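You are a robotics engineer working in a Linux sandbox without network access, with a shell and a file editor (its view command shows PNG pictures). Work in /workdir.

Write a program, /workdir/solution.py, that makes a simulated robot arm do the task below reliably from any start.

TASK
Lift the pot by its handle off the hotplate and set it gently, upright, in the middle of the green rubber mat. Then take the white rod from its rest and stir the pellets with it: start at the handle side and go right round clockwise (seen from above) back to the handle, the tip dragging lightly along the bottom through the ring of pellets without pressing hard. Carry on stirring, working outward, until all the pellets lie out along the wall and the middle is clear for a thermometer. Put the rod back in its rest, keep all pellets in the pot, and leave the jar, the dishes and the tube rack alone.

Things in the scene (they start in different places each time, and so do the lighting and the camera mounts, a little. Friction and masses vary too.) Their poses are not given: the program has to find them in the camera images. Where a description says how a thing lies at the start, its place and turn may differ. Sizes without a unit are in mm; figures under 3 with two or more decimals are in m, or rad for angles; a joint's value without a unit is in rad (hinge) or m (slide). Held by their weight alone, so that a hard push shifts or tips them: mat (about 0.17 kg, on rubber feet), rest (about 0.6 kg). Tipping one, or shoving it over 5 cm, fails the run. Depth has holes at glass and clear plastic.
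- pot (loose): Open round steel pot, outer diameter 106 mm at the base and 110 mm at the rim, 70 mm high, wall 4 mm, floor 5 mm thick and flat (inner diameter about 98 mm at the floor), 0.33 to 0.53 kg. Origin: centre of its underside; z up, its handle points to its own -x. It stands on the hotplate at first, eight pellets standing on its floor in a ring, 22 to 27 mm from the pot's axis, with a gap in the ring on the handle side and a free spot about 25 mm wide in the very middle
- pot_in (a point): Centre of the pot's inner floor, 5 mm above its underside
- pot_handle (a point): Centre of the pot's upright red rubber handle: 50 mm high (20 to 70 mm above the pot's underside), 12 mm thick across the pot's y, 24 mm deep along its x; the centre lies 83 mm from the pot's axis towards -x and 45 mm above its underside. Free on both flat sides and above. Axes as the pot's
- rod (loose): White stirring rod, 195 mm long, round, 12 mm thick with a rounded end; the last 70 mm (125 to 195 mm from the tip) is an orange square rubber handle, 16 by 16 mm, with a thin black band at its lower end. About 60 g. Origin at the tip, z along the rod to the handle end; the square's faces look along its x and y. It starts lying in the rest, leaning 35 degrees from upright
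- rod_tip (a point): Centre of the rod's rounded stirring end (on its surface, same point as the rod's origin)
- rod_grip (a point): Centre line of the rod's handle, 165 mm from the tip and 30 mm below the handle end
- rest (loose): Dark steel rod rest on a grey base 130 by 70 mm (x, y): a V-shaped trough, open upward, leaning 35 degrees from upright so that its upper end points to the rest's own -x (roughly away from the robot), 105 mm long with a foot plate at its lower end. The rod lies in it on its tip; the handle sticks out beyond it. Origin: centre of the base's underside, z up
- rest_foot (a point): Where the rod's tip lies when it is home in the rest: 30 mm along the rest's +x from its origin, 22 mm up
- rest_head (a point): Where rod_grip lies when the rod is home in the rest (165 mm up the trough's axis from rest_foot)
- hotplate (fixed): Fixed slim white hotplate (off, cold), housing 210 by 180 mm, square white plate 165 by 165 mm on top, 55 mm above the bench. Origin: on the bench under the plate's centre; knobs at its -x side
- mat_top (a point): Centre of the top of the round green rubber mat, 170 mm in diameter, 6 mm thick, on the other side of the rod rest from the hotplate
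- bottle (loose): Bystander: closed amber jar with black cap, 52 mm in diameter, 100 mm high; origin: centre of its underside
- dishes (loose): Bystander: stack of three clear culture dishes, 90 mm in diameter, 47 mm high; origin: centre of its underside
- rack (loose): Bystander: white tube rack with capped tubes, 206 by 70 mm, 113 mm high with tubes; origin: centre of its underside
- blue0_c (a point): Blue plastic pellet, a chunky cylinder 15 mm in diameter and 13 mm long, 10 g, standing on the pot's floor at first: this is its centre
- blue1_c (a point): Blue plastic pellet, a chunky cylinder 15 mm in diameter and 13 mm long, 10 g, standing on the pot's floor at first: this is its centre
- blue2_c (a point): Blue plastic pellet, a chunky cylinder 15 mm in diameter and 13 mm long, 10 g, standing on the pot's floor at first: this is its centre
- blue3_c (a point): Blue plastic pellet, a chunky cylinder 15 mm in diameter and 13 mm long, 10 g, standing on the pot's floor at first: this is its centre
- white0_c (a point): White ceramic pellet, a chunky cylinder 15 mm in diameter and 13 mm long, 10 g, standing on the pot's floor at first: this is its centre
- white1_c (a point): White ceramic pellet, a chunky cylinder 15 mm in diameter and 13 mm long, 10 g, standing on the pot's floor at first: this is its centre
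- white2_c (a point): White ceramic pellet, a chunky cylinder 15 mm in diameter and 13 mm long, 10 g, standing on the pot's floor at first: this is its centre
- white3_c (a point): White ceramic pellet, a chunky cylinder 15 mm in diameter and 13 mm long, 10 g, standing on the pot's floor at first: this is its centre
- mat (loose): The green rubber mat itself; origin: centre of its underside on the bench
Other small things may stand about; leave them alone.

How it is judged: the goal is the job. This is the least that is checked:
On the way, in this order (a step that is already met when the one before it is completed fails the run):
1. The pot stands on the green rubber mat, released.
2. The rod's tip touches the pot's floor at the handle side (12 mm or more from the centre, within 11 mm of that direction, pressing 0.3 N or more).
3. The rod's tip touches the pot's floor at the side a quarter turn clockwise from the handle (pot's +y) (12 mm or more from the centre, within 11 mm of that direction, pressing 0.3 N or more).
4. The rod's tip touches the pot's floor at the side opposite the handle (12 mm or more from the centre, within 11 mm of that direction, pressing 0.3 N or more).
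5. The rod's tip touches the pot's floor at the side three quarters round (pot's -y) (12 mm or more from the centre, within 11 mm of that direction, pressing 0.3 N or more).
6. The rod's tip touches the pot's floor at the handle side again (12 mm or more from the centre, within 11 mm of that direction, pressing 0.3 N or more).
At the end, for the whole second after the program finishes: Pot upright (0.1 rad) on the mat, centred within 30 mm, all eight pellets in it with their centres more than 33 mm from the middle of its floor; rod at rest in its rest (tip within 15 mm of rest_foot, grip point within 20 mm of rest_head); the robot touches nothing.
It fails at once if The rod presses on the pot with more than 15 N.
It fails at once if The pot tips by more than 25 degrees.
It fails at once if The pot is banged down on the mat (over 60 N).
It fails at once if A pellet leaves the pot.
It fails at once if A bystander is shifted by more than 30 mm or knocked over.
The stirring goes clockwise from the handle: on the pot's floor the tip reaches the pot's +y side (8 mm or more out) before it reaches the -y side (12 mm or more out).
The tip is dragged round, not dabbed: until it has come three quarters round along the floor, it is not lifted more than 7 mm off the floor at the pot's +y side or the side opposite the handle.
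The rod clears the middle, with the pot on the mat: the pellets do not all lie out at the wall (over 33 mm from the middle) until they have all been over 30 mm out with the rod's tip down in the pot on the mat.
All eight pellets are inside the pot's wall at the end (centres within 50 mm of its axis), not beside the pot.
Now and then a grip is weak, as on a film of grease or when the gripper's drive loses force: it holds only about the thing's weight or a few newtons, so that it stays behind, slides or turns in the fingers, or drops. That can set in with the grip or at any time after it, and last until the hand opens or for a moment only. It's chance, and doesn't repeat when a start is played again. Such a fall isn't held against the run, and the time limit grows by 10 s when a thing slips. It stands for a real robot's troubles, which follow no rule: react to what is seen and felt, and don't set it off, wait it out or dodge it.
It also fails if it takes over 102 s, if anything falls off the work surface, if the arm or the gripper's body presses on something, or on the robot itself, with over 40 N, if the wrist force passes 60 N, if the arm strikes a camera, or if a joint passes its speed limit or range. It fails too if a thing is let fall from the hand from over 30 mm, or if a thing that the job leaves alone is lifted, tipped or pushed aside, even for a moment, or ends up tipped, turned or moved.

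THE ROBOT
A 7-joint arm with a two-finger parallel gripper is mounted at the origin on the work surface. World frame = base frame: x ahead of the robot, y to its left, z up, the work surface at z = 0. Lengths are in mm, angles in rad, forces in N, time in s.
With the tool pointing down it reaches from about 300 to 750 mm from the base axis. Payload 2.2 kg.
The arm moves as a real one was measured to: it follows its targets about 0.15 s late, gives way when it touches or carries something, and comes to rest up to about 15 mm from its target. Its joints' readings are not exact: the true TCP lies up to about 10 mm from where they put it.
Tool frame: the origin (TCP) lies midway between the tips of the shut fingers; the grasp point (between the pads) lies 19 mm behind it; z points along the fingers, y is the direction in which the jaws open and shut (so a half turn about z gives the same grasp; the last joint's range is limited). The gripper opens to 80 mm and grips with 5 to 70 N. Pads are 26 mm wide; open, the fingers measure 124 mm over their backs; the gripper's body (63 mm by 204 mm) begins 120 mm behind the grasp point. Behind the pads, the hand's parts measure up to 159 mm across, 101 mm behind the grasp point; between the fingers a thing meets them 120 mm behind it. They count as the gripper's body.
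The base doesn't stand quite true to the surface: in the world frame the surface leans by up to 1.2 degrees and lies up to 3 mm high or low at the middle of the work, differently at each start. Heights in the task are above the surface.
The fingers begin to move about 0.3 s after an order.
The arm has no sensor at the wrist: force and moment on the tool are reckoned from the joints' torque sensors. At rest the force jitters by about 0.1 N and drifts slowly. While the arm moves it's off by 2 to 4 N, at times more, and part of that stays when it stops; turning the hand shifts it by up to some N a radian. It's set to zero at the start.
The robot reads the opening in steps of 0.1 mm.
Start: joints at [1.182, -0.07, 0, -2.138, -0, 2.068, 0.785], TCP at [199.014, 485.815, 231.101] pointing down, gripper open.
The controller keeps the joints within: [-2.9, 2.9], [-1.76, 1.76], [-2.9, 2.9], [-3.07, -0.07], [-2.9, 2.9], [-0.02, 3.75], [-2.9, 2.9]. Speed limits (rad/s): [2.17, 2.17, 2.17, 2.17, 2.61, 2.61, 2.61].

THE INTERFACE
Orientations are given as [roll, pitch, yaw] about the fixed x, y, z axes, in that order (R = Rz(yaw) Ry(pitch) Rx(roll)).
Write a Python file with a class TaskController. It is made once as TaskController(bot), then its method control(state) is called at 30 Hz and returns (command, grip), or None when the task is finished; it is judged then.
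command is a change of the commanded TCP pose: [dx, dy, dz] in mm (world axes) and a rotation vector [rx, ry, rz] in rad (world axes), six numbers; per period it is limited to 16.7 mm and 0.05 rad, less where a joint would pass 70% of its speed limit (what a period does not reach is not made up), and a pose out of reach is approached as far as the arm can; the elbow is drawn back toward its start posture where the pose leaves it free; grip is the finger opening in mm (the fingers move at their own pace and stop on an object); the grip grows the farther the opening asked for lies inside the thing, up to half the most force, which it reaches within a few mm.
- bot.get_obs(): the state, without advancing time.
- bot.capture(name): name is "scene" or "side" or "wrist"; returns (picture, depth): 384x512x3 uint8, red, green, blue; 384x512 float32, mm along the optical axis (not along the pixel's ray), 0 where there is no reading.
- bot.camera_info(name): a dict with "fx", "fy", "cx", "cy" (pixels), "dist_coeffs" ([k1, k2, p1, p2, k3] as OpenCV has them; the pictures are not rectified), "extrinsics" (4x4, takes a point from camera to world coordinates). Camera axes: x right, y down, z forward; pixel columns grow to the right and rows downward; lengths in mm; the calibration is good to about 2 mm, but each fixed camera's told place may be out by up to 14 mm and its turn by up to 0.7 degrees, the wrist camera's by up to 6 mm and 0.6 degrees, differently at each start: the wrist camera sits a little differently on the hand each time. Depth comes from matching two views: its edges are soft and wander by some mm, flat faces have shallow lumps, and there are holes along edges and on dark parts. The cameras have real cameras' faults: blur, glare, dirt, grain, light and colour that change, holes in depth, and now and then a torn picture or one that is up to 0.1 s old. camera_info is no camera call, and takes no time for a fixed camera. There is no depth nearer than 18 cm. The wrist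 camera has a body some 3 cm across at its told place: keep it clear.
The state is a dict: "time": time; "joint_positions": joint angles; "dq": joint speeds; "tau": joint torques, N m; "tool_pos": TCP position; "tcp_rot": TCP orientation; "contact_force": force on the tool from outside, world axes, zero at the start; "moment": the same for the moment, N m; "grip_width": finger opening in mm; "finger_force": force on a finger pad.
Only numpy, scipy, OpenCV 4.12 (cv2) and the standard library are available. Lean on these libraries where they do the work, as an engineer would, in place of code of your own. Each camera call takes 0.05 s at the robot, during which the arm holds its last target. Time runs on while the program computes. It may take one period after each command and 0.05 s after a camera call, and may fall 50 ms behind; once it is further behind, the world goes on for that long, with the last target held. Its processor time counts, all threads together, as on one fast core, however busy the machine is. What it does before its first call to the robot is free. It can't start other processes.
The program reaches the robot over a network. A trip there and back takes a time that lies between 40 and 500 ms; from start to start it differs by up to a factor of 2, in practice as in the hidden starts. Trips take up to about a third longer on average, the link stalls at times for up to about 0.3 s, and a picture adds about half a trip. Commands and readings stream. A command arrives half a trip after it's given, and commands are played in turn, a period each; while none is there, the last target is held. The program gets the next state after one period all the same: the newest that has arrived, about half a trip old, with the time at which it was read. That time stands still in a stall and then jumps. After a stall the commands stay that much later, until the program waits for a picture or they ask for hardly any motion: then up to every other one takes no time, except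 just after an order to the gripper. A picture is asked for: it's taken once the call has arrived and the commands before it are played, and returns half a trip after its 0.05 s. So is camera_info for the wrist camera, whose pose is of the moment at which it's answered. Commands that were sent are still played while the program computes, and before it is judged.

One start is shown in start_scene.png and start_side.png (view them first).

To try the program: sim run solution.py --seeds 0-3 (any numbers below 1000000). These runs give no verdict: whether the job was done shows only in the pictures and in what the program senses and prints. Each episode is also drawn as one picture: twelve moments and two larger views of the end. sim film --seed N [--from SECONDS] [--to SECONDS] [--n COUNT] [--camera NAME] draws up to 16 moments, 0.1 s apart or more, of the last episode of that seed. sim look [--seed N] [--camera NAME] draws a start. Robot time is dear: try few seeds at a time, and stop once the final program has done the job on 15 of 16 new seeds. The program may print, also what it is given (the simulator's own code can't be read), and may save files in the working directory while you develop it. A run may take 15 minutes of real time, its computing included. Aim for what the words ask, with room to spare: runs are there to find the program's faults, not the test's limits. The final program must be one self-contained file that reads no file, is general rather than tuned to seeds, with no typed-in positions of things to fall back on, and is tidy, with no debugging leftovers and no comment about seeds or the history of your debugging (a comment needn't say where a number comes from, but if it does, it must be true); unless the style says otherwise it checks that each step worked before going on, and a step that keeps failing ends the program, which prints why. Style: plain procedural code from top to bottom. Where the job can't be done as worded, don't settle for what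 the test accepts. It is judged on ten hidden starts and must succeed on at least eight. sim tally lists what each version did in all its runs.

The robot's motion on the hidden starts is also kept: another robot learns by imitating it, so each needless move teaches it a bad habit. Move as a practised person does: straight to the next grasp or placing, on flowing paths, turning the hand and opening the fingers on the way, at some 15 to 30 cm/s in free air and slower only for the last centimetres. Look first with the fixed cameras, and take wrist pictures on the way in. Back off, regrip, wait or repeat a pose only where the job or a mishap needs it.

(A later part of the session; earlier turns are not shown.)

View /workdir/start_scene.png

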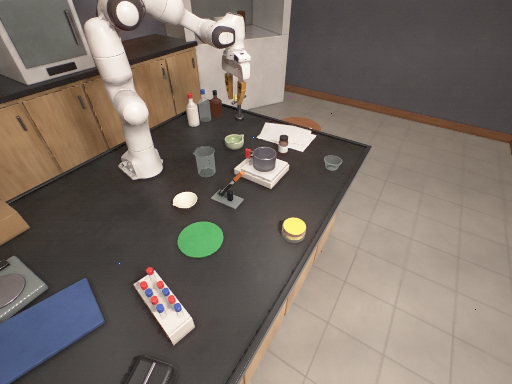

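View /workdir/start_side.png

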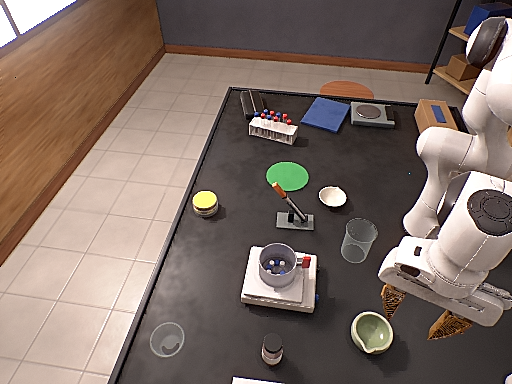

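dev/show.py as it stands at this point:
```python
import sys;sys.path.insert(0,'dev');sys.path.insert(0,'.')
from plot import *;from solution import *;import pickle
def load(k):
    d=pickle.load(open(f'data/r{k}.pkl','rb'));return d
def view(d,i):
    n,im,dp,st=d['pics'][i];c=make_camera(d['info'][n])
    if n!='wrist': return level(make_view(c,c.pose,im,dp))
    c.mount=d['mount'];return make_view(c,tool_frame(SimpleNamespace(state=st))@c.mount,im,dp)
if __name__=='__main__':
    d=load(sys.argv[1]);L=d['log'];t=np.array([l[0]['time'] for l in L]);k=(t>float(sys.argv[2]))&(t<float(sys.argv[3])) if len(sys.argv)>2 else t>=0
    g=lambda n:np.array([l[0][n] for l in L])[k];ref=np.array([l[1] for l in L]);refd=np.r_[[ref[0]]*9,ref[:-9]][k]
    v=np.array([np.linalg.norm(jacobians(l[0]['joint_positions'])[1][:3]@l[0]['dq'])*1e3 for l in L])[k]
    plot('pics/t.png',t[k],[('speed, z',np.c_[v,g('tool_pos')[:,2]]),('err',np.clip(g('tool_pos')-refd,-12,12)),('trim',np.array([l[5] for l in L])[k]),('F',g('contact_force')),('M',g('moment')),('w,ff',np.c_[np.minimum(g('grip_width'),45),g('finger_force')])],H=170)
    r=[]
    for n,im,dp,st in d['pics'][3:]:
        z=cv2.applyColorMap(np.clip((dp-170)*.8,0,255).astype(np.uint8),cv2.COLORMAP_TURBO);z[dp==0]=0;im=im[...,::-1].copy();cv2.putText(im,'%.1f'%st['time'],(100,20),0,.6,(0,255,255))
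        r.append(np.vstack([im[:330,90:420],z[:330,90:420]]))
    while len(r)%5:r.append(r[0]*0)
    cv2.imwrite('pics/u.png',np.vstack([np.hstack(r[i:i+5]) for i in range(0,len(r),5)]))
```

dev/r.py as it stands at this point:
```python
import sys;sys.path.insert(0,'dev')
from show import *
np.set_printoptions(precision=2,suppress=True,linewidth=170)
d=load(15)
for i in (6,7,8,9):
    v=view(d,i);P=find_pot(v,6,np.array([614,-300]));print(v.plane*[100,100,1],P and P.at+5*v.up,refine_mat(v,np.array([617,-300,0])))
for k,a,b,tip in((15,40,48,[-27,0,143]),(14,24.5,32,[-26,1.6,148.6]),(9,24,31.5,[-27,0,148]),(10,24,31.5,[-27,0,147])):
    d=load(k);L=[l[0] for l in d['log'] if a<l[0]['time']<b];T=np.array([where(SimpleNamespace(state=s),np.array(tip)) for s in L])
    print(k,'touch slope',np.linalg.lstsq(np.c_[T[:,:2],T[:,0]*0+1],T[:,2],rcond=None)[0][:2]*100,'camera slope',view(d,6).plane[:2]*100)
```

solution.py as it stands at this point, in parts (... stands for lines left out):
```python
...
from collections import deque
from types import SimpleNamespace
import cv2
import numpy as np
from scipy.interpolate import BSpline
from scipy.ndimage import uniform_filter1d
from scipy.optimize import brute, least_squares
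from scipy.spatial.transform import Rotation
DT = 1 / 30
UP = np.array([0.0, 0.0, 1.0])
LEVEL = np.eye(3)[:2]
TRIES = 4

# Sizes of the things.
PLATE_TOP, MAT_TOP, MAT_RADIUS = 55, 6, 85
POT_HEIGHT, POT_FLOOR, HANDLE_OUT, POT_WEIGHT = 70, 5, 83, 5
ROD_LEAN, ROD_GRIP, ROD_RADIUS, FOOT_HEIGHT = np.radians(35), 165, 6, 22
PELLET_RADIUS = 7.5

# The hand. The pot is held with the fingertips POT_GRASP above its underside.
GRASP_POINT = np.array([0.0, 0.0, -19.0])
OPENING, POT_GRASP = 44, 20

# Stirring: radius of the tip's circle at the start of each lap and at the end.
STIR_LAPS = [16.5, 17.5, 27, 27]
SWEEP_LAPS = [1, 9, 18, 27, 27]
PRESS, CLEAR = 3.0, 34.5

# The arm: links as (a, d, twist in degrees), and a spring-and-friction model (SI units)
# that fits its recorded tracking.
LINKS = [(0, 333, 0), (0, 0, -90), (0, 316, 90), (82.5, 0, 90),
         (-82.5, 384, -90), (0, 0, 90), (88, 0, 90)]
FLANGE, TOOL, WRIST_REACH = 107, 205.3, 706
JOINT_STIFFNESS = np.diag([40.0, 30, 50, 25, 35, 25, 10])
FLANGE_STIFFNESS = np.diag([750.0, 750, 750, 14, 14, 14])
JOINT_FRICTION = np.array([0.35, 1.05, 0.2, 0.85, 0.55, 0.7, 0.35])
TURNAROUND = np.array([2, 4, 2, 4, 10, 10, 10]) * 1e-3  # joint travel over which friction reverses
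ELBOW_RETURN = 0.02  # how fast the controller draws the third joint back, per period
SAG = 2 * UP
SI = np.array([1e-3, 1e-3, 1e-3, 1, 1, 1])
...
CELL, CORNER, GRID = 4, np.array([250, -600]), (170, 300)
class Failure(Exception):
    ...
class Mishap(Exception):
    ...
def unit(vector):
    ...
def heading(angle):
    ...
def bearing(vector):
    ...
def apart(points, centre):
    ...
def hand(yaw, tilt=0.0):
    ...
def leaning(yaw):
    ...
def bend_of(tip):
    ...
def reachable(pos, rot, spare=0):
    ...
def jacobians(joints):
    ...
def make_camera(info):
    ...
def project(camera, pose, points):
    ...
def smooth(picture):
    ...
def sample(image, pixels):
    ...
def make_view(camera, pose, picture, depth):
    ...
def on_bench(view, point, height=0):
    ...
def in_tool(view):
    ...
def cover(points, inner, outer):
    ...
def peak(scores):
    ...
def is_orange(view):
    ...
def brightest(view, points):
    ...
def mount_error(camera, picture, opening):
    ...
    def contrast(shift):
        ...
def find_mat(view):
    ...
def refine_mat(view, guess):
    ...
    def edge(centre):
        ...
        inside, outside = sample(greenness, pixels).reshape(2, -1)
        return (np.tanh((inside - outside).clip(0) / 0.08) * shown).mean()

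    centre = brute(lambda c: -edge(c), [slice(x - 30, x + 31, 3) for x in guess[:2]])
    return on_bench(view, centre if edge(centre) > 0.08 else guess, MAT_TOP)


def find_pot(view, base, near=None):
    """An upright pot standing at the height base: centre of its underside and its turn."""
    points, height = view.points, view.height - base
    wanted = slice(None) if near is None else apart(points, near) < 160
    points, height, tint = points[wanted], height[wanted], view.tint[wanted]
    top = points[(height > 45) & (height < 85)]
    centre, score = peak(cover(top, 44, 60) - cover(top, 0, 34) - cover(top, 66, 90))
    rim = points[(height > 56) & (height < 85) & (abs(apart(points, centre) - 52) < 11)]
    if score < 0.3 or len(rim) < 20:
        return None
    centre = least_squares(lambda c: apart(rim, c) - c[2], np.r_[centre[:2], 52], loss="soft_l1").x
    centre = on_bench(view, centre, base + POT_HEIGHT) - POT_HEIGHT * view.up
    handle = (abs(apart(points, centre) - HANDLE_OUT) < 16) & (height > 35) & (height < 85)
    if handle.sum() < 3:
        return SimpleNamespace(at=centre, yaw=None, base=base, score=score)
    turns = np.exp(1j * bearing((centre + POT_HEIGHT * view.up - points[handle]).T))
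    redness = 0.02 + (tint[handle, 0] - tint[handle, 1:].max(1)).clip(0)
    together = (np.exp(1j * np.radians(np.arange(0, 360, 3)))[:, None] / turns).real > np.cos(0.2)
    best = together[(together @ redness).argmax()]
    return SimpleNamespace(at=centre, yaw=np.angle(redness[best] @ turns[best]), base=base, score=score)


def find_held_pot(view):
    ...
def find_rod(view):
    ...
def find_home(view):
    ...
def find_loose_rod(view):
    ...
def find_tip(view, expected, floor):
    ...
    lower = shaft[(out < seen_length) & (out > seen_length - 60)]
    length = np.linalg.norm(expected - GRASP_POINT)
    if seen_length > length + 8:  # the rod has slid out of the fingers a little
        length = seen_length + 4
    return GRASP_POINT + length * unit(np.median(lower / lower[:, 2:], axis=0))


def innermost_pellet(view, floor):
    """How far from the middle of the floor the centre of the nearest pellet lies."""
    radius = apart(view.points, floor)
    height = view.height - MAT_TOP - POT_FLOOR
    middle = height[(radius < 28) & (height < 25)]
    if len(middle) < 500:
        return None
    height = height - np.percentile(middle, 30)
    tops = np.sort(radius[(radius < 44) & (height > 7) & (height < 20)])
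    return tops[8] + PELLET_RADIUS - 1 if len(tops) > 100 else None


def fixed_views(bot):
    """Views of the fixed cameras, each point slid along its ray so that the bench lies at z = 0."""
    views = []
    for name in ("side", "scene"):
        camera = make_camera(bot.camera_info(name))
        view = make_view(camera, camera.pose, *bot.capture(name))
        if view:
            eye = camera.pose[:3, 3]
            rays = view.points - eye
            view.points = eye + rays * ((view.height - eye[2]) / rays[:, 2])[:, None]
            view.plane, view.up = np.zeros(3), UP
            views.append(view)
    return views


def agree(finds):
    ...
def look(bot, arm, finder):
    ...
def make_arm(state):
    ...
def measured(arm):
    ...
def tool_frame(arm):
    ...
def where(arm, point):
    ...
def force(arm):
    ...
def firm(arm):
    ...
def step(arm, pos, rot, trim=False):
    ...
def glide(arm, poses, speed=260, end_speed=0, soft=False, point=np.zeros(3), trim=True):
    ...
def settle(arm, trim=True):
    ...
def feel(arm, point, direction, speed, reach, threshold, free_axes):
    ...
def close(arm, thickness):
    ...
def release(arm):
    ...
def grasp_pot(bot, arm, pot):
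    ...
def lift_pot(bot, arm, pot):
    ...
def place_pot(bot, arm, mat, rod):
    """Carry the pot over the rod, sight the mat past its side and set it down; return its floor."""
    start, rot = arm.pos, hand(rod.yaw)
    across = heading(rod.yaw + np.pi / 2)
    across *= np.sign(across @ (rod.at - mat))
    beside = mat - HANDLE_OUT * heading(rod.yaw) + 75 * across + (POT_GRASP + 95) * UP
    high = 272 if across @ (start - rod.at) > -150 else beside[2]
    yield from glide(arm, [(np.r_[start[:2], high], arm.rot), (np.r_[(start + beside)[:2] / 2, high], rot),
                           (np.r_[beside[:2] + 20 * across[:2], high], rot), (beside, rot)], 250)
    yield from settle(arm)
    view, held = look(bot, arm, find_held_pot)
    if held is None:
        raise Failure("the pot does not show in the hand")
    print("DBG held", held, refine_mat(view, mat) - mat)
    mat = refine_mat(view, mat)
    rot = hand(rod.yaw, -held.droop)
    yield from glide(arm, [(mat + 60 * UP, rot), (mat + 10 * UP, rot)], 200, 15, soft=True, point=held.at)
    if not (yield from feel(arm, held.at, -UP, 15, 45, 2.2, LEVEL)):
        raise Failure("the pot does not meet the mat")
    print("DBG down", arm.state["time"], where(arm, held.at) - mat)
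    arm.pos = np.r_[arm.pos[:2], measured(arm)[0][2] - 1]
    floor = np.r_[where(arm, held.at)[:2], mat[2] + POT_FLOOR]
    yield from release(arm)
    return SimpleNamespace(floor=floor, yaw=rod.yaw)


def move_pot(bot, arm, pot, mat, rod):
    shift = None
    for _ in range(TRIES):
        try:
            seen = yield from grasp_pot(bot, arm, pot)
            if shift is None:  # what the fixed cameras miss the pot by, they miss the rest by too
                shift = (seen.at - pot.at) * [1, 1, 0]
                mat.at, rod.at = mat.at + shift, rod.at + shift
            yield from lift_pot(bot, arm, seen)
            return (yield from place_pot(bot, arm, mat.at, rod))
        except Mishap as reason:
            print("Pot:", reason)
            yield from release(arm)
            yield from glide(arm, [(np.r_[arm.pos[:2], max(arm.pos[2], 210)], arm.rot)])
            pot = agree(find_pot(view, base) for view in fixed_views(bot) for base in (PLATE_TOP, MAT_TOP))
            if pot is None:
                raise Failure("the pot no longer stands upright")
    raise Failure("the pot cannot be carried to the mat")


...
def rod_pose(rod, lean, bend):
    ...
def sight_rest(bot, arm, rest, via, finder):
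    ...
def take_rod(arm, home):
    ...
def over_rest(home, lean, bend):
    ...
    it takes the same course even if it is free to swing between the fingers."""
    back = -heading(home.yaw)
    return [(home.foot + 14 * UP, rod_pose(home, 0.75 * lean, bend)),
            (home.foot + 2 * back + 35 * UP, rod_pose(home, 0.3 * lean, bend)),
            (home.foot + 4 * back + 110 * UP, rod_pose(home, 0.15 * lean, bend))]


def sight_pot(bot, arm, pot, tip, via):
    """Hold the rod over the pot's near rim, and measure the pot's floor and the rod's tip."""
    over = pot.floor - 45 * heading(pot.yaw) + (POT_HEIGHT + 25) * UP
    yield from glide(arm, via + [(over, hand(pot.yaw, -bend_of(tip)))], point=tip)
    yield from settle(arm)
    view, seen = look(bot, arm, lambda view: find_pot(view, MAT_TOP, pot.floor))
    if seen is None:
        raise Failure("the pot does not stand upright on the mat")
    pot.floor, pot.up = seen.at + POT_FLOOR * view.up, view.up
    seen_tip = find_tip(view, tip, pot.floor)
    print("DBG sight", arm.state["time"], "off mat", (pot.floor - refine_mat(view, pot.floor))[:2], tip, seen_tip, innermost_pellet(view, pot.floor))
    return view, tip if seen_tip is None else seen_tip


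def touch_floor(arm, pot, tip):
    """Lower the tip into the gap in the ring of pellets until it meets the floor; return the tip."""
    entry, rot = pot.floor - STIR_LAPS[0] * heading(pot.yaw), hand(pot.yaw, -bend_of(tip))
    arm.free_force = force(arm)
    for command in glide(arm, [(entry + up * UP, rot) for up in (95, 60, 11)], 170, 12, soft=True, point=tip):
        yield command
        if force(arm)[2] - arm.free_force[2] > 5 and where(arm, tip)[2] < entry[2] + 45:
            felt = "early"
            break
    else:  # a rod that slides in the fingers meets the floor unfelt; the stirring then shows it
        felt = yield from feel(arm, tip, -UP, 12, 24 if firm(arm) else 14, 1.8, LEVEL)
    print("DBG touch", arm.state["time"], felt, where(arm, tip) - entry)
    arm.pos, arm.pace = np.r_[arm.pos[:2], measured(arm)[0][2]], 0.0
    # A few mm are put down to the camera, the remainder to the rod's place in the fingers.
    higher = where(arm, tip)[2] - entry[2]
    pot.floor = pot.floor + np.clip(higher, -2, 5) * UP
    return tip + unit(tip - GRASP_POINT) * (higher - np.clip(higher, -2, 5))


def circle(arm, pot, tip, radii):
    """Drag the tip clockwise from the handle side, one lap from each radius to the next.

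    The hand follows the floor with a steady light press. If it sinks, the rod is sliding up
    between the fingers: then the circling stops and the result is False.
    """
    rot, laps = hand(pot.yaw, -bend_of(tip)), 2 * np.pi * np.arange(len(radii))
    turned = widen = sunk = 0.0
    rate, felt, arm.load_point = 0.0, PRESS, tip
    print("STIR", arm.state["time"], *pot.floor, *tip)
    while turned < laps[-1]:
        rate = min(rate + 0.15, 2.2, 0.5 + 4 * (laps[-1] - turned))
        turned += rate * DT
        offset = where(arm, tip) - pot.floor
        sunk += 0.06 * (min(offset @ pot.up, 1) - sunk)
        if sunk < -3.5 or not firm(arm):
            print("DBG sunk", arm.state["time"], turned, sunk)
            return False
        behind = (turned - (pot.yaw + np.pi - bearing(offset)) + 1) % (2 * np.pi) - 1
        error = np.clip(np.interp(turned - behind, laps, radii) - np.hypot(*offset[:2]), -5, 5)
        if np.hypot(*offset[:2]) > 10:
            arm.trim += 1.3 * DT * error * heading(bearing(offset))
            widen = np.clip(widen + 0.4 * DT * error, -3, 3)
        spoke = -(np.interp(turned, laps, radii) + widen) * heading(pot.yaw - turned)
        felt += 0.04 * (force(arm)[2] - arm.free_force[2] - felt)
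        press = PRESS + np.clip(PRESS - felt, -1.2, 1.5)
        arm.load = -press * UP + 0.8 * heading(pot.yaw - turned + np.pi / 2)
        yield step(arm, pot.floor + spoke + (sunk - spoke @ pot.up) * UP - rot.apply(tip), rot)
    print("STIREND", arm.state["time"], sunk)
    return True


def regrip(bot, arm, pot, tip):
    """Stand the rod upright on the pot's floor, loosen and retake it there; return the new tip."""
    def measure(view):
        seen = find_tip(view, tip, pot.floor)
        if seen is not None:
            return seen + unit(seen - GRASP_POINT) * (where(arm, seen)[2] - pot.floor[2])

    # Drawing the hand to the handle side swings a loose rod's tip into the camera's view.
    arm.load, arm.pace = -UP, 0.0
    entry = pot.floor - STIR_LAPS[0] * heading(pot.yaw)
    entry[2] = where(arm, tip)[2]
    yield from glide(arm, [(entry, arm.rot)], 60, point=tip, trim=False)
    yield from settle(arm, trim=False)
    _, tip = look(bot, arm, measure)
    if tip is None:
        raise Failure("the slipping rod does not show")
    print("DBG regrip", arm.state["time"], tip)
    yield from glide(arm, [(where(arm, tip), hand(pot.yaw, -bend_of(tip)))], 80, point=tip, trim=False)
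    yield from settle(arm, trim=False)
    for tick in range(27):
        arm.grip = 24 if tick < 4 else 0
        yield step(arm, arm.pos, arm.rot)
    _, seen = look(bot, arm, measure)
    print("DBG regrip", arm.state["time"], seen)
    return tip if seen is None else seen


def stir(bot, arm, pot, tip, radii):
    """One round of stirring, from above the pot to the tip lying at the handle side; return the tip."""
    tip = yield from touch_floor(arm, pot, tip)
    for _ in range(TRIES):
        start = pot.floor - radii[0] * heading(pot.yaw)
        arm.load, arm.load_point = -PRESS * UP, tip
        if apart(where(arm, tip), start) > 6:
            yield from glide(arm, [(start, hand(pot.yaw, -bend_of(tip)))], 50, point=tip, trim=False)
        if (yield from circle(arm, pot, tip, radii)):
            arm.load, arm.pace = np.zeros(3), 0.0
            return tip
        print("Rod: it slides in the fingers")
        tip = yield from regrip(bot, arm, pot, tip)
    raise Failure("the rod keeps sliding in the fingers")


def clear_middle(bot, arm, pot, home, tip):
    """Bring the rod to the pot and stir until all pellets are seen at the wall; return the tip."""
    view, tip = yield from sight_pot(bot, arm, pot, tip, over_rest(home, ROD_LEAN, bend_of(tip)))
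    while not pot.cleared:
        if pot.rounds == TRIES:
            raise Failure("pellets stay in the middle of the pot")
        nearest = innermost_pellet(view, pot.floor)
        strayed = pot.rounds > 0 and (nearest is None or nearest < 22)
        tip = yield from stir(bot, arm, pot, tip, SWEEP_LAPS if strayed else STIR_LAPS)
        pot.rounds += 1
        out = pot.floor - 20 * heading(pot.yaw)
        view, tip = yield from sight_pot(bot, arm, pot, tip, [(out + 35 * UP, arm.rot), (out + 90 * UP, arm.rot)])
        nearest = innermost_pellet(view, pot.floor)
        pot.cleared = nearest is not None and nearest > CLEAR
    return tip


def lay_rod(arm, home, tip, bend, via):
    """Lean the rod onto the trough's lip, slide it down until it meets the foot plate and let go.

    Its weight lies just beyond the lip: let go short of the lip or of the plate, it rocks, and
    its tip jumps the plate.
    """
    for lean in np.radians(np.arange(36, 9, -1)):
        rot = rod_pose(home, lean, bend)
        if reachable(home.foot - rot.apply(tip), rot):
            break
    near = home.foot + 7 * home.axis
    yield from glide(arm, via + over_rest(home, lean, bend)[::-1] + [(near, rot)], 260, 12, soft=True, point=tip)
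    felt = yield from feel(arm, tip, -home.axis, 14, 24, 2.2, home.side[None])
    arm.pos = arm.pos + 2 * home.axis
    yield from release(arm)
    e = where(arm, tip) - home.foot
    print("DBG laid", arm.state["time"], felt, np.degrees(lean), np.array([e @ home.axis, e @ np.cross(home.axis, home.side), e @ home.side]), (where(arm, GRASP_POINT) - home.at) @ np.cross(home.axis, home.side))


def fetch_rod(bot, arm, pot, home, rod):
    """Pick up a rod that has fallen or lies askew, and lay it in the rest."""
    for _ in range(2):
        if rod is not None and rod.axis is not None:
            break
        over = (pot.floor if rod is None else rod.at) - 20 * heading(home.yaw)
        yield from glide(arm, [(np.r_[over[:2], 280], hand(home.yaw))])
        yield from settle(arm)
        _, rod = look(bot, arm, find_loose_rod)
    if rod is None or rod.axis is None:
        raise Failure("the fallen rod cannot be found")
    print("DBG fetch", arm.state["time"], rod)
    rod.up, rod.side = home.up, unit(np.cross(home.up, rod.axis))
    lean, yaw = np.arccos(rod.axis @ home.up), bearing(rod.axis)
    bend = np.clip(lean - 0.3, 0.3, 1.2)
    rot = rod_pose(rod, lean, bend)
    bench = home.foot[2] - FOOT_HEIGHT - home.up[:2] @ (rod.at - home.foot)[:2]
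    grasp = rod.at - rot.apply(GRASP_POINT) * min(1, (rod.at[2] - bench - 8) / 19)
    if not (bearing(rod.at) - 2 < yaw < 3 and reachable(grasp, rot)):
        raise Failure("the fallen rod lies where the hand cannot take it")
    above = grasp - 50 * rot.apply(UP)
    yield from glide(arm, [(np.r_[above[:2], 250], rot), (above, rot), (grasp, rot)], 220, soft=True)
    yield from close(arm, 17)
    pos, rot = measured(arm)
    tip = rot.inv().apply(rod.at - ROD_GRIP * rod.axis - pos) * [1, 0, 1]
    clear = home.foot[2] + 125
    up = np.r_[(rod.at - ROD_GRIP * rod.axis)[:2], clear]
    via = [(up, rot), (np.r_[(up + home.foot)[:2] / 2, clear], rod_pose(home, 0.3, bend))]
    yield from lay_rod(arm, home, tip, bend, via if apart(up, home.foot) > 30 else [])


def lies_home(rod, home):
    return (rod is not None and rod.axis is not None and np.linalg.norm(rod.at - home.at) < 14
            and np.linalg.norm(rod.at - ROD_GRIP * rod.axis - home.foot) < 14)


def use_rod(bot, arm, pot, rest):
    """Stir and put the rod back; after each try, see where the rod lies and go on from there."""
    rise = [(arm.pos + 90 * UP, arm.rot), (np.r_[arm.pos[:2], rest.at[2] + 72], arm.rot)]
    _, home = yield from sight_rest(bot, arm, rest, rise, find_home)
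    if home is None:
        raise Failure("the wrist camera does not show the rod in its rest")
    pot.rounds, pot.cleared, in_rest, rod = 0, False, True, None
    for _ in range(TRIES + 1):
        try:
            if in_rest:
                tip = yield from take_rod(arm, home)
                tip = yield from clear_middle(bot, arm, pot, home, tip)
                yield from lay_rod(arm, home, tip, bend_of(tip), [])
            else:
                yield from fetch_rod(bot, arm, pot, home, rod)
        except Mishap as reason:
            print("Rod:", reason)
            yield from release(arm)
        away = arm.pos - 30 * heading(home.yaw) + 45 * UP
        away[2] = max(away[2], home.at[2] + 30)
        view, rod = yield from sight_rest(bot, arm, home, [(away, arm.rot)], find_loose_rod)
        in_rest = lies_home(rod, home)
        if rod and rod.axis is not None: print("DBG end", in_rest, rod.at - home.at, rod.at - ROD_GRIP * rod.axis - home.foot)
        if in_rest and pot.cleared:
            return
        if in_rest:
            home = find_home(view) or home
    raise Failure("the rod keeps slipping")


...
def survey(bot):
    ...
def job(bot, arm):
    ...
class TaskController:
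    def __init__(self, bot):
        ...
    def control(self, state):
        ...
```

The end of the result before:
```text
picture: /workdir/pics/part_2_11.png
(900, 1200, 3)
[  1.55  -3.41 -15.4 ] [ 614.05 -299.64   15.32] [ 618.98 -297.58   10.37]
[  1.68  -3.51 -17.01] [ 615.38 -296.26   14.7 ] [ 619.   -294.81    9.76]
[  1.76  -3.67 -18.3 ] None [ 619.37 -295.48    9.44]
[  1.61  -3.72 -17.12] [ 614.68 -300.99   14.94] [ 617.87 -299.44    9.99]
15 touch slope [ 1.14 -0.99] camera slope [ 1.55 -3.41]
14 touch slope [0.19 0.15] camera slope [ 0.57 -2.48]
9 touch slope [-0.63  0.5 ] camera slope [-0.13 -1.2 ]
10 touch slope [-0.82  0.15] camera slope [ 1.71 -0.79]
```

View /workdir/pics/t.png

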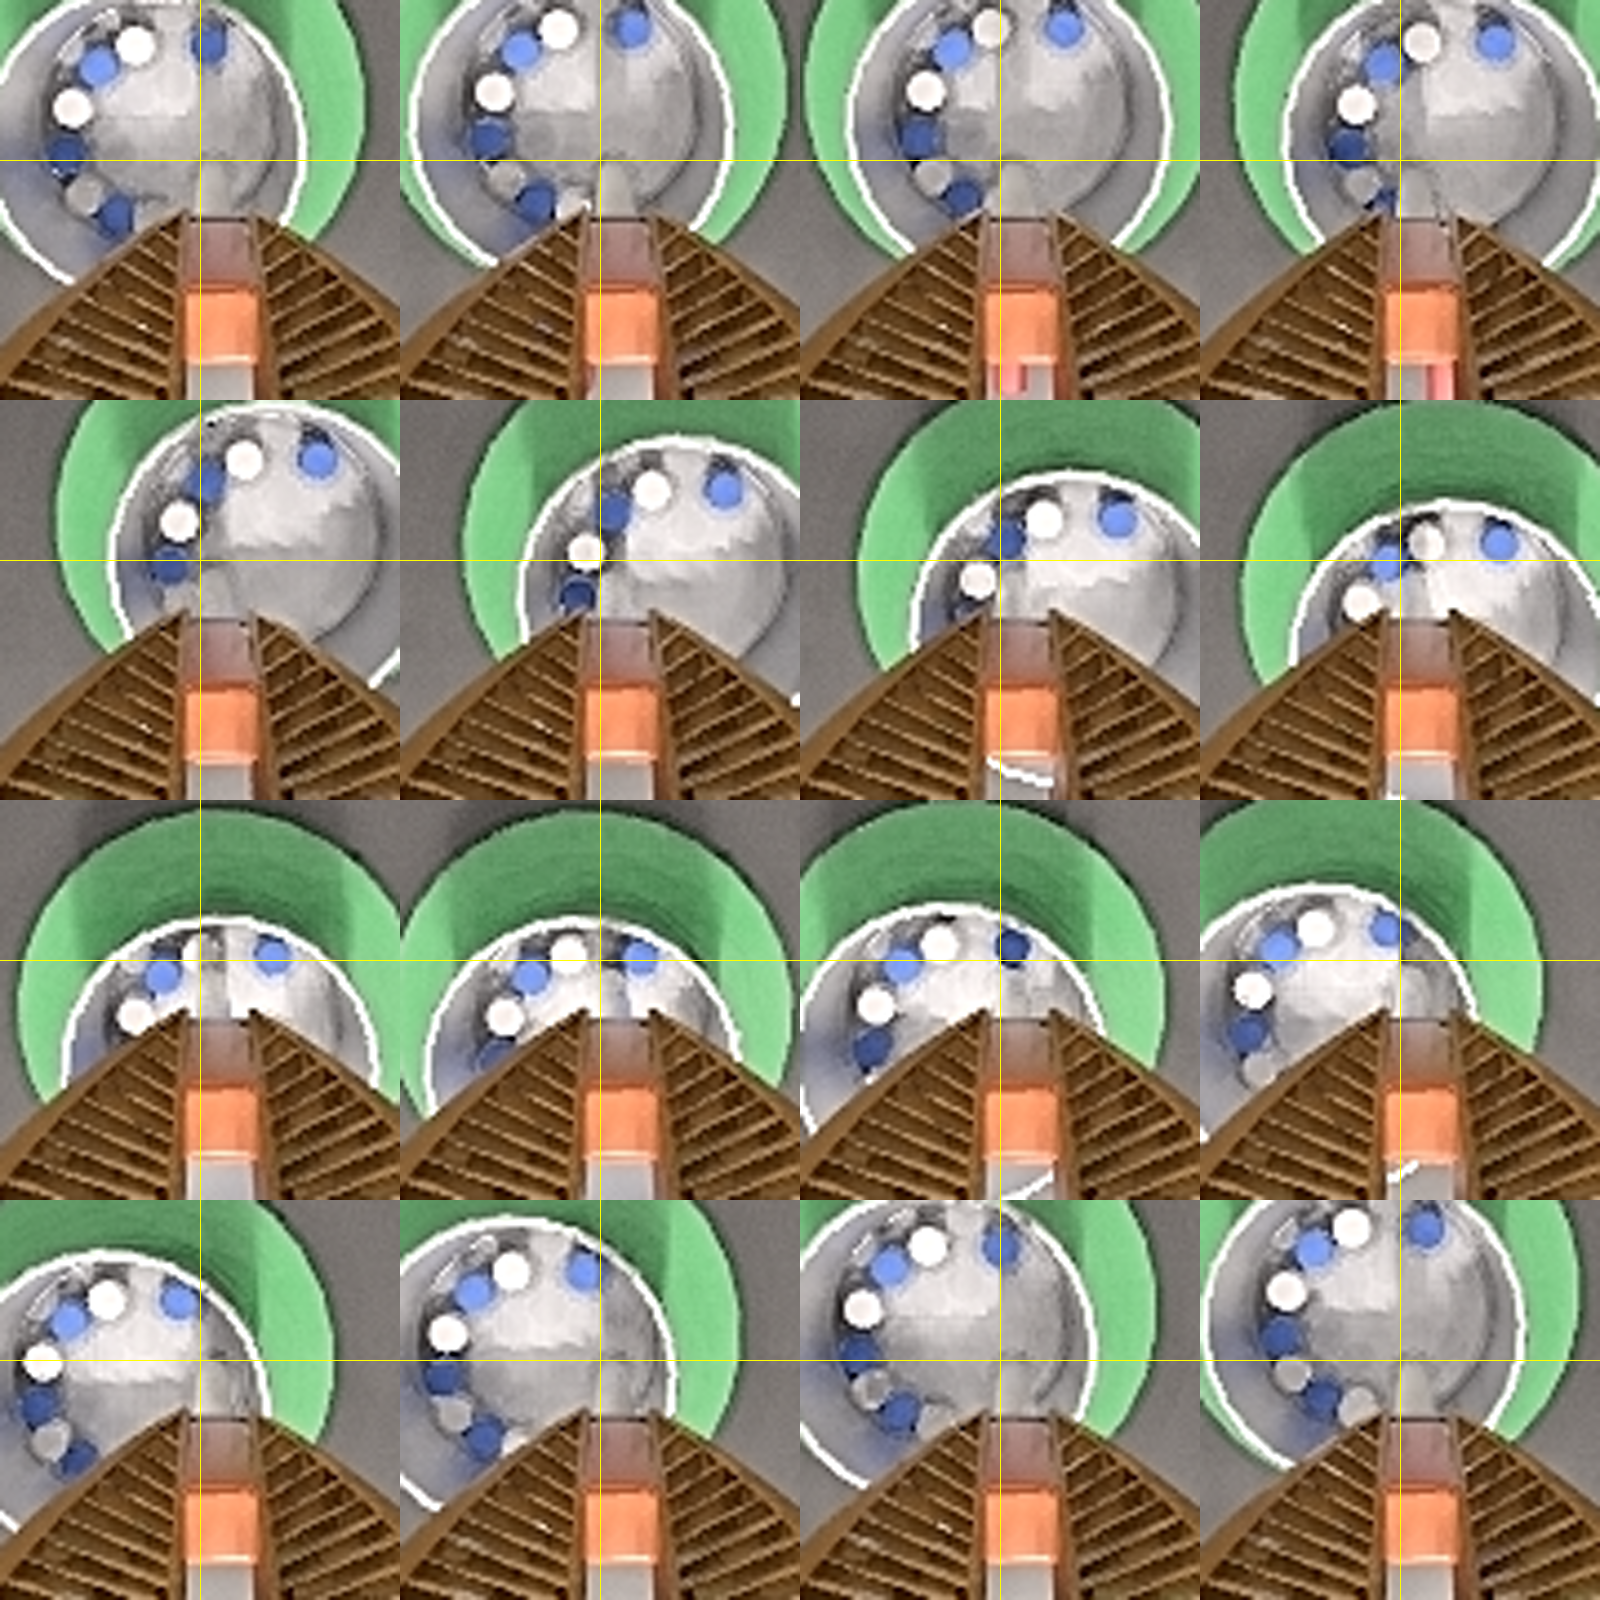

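```bash
cd /workdir; python3 - <<'E'
s=open('solution.py').read()
def between(a,b,new):
    global s
    i=s.index(a);j=s.index(b,i);s=s[:i]+new+s[j:]
def rep(a,b):
    global s
    assert a in s,a
    s=s.replace(a,b)
between("# Stirring:","# The arm:",'''# Stirring: radius of the tip's circle at the start of each lap and at the end.
FIRST_LAPS = [16.5, 17.5, 27, 27]
OUTER_LAPS = [20, 27.5, 27.5]  # for pellets left short of the wall
SWEEP_LAPS = [1, 9, 18, 27, 27]  # for pellets that have strayed into the middle
FIRST_PRESS, LATER_PRESS = 2.8, 2.0
CLEAR = 34.5  # how far out every pellet must be seen

''')
rep("def find_pot(",'''def fit_rim(view, base, guess):
    """Centre of the underside of a pot standing at the height base, from what shows of its rim."""
    height = view.height - base
    rim = view.points[(height > 56) & (height < 85) & (abs(apart(view.points, guess) - POT_RIM) < 11)]
    if len(rim) < 20:
        return None
    centre = least_squares(lambda c: apart(rim, c) - POT_RIM, guess[:2], loss="soft_l1").x
    return on_bench(view, centre, base + POT_HEIGHT) - POT_HEIGHT * view.up


def find_pot(''')
between("    rim = points[(height > 56)","    handle = (abs(",'''    centre = fit_rim(view, base, centre) if score > 0.3 else None
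    if centre is None:
        return None
''')
rep("POT_HEIGHT, POT_FLOOR, HANDLE_OUT, POT_WEIGHT = 70, 5, 83, 5","POT_HEIGHT, POT_FLOOR, POT_RIM, HANDLE_OUT, POT_WEIGHT = 70, 5, 52.5, 83, 5")
between("def innermost_pellet","def fixed_views",'''def innermost_pellet(view, floor):
    """From the middle of the floor to the centre of the nearest pellet, seen from above."""
    radius = apart(view.points, floor)
    height = view.height - MAT_TOP - POT_FLOOR
    middle = height[(radius < 28) & (height < 25)]
    if len(middle) < 500:
        return None
    height = height - np.percentile(middle, 30)
    tops = np.flatnonzero((radius < 44) & (height > 7) & (height < 20))
    if len(tops) < 100:
        return None
    edge = tops[np.argsort(radius[tops])[8]]  # the very nearest points may be noise
    return (radius[edge] + PELLET_RADIUS - 1) * heading(bearing(view.points[edge] - floor))


''')
between("def sight_pot","def lay_rod",'''def sight_pot(bot, arm, pot, tip, via):
    """Hold the rod over the pot's near rim and measure the pot's floor; return the view and the tip."""
    over = pot.floor - 45 * heading(pot.yaw) + (POT_HEIGHT + 25) * UP
    yield from glide(arm, via + [(over, hand(pot.yaw, -bend_of(tip)))], point=tip)
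    yield from settle(arm)
    view, seen = look(bot, arm, lambda view: find_pot(view, MAT_TOP, pot.floor))
    if seen is None or apart(seen.at, pot.mat) > 28:
        raise Failure("the pot does not stand upright in the middle of the mat")
    pot.floor = seen.at + POT_FLOOR * view.up
    seen_tip = find_tip(view, tip, pot.floor)
    print("DBG sight", arm.state["time"], "off mat", (pot.floor - refine_mat(view, pot.floor))[:2], tip, seen_tip)
    return view, tip if seen_tip is None else seen_tip


def sight_floor(bot, arm, pot, tip):
    """With the tip resting on the floor, measure pot and rod in one picture; return the tip.

    The hand's readings are too far off for the view from above the rim to hold down here.
    """
    view, centre = look(bot, arm, lambda view: fit_rim(view, MAT_TOP, pot.floor))
    if centre is None:
        raise Failure("the pot does not show around the rod")
    print("DBG floor", arm.state["time"], centre + POT_FLOOR * view.up - pot.floor, tip, find_tip(view, tip, pot.floor))
    pot.floor = np.r_[centre[:2], pot.floor[2]]
    seen = find_tip(view, tip, pot.floor)
    tip = tip if seen is None else seen
    return tip + unit(tip - GRASP_POINT) * (where(arm, tip)[2] - pot.floor[2])


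def touch_floor(arm, pot, tip):
    """Lower the tip into the gap in the ring of pellets until it rests on the floor."""
    entry, rot = pot.floor - FIRST_LAPS[0] * heading(pot.yaw), hand(pot.yaw, -bend_of(tip))
    arm.free_force = force(arm)
    for command in glide(arm, [(entry + up * UP, rot) for up in (95, 60, 11)], 170, 12, soft=True, point=tip):
        yield command
        if force(arm)[2] - arm.free_force[2] > 5 and where(arm, tip)[2] < entry[2] + 45:
            felt = "early"
            break
    else:  # a rod that slides in the fingers meets the floor unfelt; the stirring then shows it
        felt = yield from feel(arm, tip, -UP, 12, 24 if firm(arm) else 14, 1.8, LEVEL)
    print("DBG touch", arm.state["time"], felt, where(arm, tip) - entry)
    # A few mm are put down to the camera, the remainder to the rod's place in the fingers.
    pot.floor = pot.floor + np.clip(where(arm, tip)[2] - entry[2], -2, 5) * UP
    arm.pos = np.r_[arm.pos[:2], measured(arm)[0][2]]
    arm.load, arm.load_point = -FIRST_PRESS * UP, tip
    for _ in range(4):
        yield step(arm, arm.pos, arm.rot)


def circle(arm, centre, yaw, tip, radii):
    """Drag the tip clockwise from the handle side, one lap from each radius to the next.

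    The hand follows the floor with a steady light press. If it sinks, the rod is sliding up
    between the fingers: then the circling stops and the result is False.
    """
    rot, laps = arm.rot, 2 * np.pi * np.arange(len(radii))
    late = arm.pos + rot.apply(tip) - (centre - radii[0] * heading(yaw))  # start offset, faded out
    turned = rate = widen = sunk = 0.0
    felt, arm.load_point = FIRST_PRESS, tip
    print("STIR", arm.state["time"], *centre, *tip)
    while turned < laps[-1]:
        rate = min(rate + 0.15, 2.2, 0.5 + 4 * (laps[-1] - turned))
        turned += rate * DT
        late *= 0.85
        offset = where(arm, tip) - centre
        sunk += 0.06 * (min(offset[2], 1.5) - sunk)
        if sunk < -3.5 or not firm(arm):
            print("DBG sunk", arm.state["time"], turned, sunk)
            return False

        # The reading is from earlier in the lap: compare its radius with the one wanted there.
        behind = (turned - (yaw + np.pi - bearing(offset)) + 1) % (2 * np.pi) - 1
        error = np.clip(np.interp(turned - behind, laps, radii) - np.hypot(*offset[:2]), -5, 5)
        if np.hypot(*offset[:2]) > 10 and turned > 0.7:
            arm.trim += 1.3 * DT * error * heading(bearing(offset))
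            widen = np.clip(widen + 0.4 * DT * error, -3, 3)

        wanted = np.interp(turned, [laps[1] + 1, laps[1] + 3], [FIRST_PRESS, LATER_PRESS])
        felt += 0.04 * (force(arm)[2] - arm.free_force[2] - felt)
        press = wanted + np.clip(wanted - felt, -0.4 * wanted, 1.5)
        arm.load = wanted * 0.35 * heading(yaw - turned + np.pi / 2) - press * UP
        spoke = -(np.interp(turned, laps, radii) + widen) * heading(yaw - turned)
        yield step(arm, centre + spoke + late + sunk * UP - rot.apply(tip), rot)
    print("STIREND", arm.state["time"], sunk)
    return True


def regrip(bot, arm, pot, tip):
    """Stand the rod upright on the pot's floor, and loosen and retake it there; return the tip."""
    # Drawing the hand to the handle side swings a loose rod's tip into the camera's view.
    arm.load, arm.pace = -UP, 0.0
    entry = pot.floor - FIRST_LAPS[0] * heading(pot.yaw)
    entry[2] = where(arm, tip)[2]
    yield from glide(arm, [(entry, arm.rot)], 60, point=tip, trim=False)
    yield from settle(arm, trim=False)
    tip = sight_floor(bot, arm, pot, tip)
    yield from glide(arm, [(where(arm, tip), hand(pot.yaw, -bend_of(tip)))], 80, point=tip, trim=False)
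    yield from settle(arm, trim=False)
    for tick in range(27):
        arm.grip = 24 if tick < 4 else 0
        yield step(arm, arm.pos, arm.rot)
    return tip


def stir(bot, arm, pot, tip, radii, bias):
    """One round of stirring, from above the pot to the tip lying at the handle side; return the tip."""
    yield from touch_floor(arm, pot, tip)
    for _ in range(TRIES):
        tip = sight_floor(bot, arm, pot, tip)
        start = pot.floor + bias - radii[0] * heading(pot.yaw)
        if apart(where(arm, tip), start) > 8:
            yield from glide(arm, [(start, hand(pot.yaw, -bend_of(tip)))], 50, point=tip, trim=False)
        if (yield from circle(arm, pot.floor + bias, pot.yaw, tip, radii)):
            arm.load, arm.pace = np.zeros(3), 0.0
            return tip
        print("Rod: it slides in the fingers")
        tip = yield from regrip(bot, arm, pot, tip)
    raise Failure("the rod keeps sliding in the fingers")


def clear_middle(bot, arm, pot, home, tip):
    """Bring the rod to the pot and stir until all pellets are seen at the wall; return the tip."""
    _, tip = yield from sight_pot(bot, arm, pot, tip, over_rest(home, ROD_LEAN, bend_of(tip)))
    radii, bias = FIRST_LAPS, np.zeros(3)
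    for _ in range(TRIES):
        tip = yield from stir(bot, arm, pot, tip, radii, bias)
        out = pot.floor - 20 * heading(pot.yaw)
        view, tip = yield from sight_pot(bot, arm, pot, tip, [(out + up * UP, arm.rot) for up in (35, 90)])
        pellet = innermost_pellet(view, pot.floor)
        if pellet is None:
            _, pellet = look(bot, arm, lambda view: innermost_pellet(view, pot.floor))
        if pellet is None:
            raise Failure("the pellets do not show")
        distance = np.linalg.norm(pellet)
        print("DBG pellet", distance, pellet)
        if distance > CLEAR:
            pot.cleared = True
            return tip
        print(f"Pellets: one lies only {distance:.0f} mm out")
        if distance < 26:
            radii, bias = SWEEP_LAPS, np.zeros(3)
        else:  # the circle fell short on that side: move it that way
            radii, bias = OUTER_LAPS, bias + unit(pellet) * min(4, 38 - distance)
    raise Failure("pellets stay in the middle of the pot")


''')
rep("pot.rounds, pot.cleared, in_rest, rod = 0, False, True, None","in_rest, rod = True, None")
rep("SimpleNamespace(floor=floor, yaw=rod.yaw)","SimpleNamespace(floor=floor, yaw=rod.yaw, mat=mat, cleared=False)")
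rep("spare=20","spare=17")
between("def fetch_rod","def lies_home",'''def fetch_rod(bot, arm, pot, home, rod):
    """Pick up a rod that has fallen or lies askew, and lay it in the rest."""
    def whole(rod):
        return rod is not None and rod.axis is not None

    view, target = None, pot.floor
    if not (whole(rod) and np.linalg.norm(rod.at - home.at) < 35):
        for _ in range(3):
            if rod is not None:
                target = rod.at - 60 * rod.axis if whole(rod) else rod.at
            yield from glide(arm, [(np.r_[target[:2], 260] - 50 * heading(home.yaw), hand(home.yaw))])
            yield from settle(arm)
            view, rod = look(bot, arm, find_loose_rod)
            if whole(rod) and apart(rod.at - 60 * rod.axis, target) < 45:
                break
        else:
            raise Failure("the fallen rod cannot be found")
    print("DBG fetch", arm.state["time"], rod)

    rod.up, rod.side = home.up, unit(np.cross(home.up, rod.axis))
    lean, yaw = np.arccos(rod.axis @ home.up), bearing(rod.axis)
    bend = np.clip(lean - 0.3, 0.3, 1.25)
    rot = rod_pose(rod, lean, bend)
    height = rod.at[2] - on_bench(view, rod.at)[2] if view else FOOT_HEIGHT + ROD_GRIP
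    grasp = rod.at + rot.apply(UP) * min(-GRASP_POINT[2], height - 8)
    if lean > 1.9 or not (bearing(rod.at) - 2 < yaw < 3 and reachable(grasp, rot)):
        raise Failure("the fallen rod lies where the hand cannot take it")
    if view:
        x, y, z = rot.inv().apply(view.points[view.height > 9] - grasp).T
        if np.sum((abs(x) < 18) & (abs(y) > 15) & (abs(y) < OPENING / 2 + 20) & (z < 0) & (z > -120)) > 25:
            raise Failure("there is no room for the fingers beside the fallen rod")

    above = grasp - 50 * rot.apply(UP)
    yield from glide(arm, [(np.r_[above[:2], max(above[2], 220)], rot), (above, rot), (grasp, rot)], 220, soft=True)
    yield from close(arm, 17)
    pos, rot = measured(arm)
    lying_tip = rod.at - ROD_GRIP * rod.axis
    tip, high = rot.inv().apply(lying_tip - pos) * [1, 0, 1], home.foot[2] + 125
    via = [(np.r_[lying_tip[:2], high], rot), (np.r_[(lying_tip + home.foot)[:2] / 2, high], rod_pose(home, 0.3, bend))]
    yield from lay_rod(arm, home, tip, bend, via if view else [])


''')
rep('''        except Mishap as reason:
            print("Rod:", reason)''','''        except Mishap as reason:
            print("Rod:", reason)''')
open('solution.py','w').write(s)
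E
cat > dev/r.py <<'E'
import sys;sys.path.insert(0,'dev')
from show import *
np.set_printoptions(precision=2,suppress=True,linewidth=170)
for k,ii in((15,(6,7,8,9)),(14,(6,7)),(9,(6,7)),(0,(8,9,10))):
  d=load(k);g=find_pot(view(d,ii[0]),6).at
  for i in ii:
    v=view(d,i);c=fit_rim(v,6,g);top=c+70*v.up;m=(v.height>62)&(v.height<91)&(abs(apart(v.points,top)-52)<11);print(k,c,(c-refine_mat(v,c))[:2],np.median(apart(v.points[m],top)).round(2),m.sum())
E
python3 dev/r.py
```

```text
15 [ 613.26 -299.87   10.31] [-5.66 -2.35] 51.72 987
15 [ 613.77 -296.55    9.68] [-5.21 -1.64] 51.89 1488
15 [ 614.76 -296.91    9.35] [-4.57 -1.46] 52.08 1106
15 [ 614.71 -301.29    9.95] [-3.18 -1.85] 51.43 1371
14 [ 620.03 -216.81   12.37] [-2.1   0.51] 51.75 1428
14 [ 618.79 -217.24   11.42] [-2.01  0.59] 51.82 1370
9 [ 668.21 -230.49   15.59] [-1.83  0.24] 51.78 1355
9 [ 667.89 -231.42   15.04] [-1.62 -0.  ] 51.78 1433
0 [ 629.3  -121.36   13.93] [ 4.47 -5.47] 51.9 959
0 [ 629.12 -119.05   13.35] [ 5.04 -4.33] 52.35 773
0 [ 629.07 -121.82   13.82] [ 4.05 -5.5 ] 51.95 964
```

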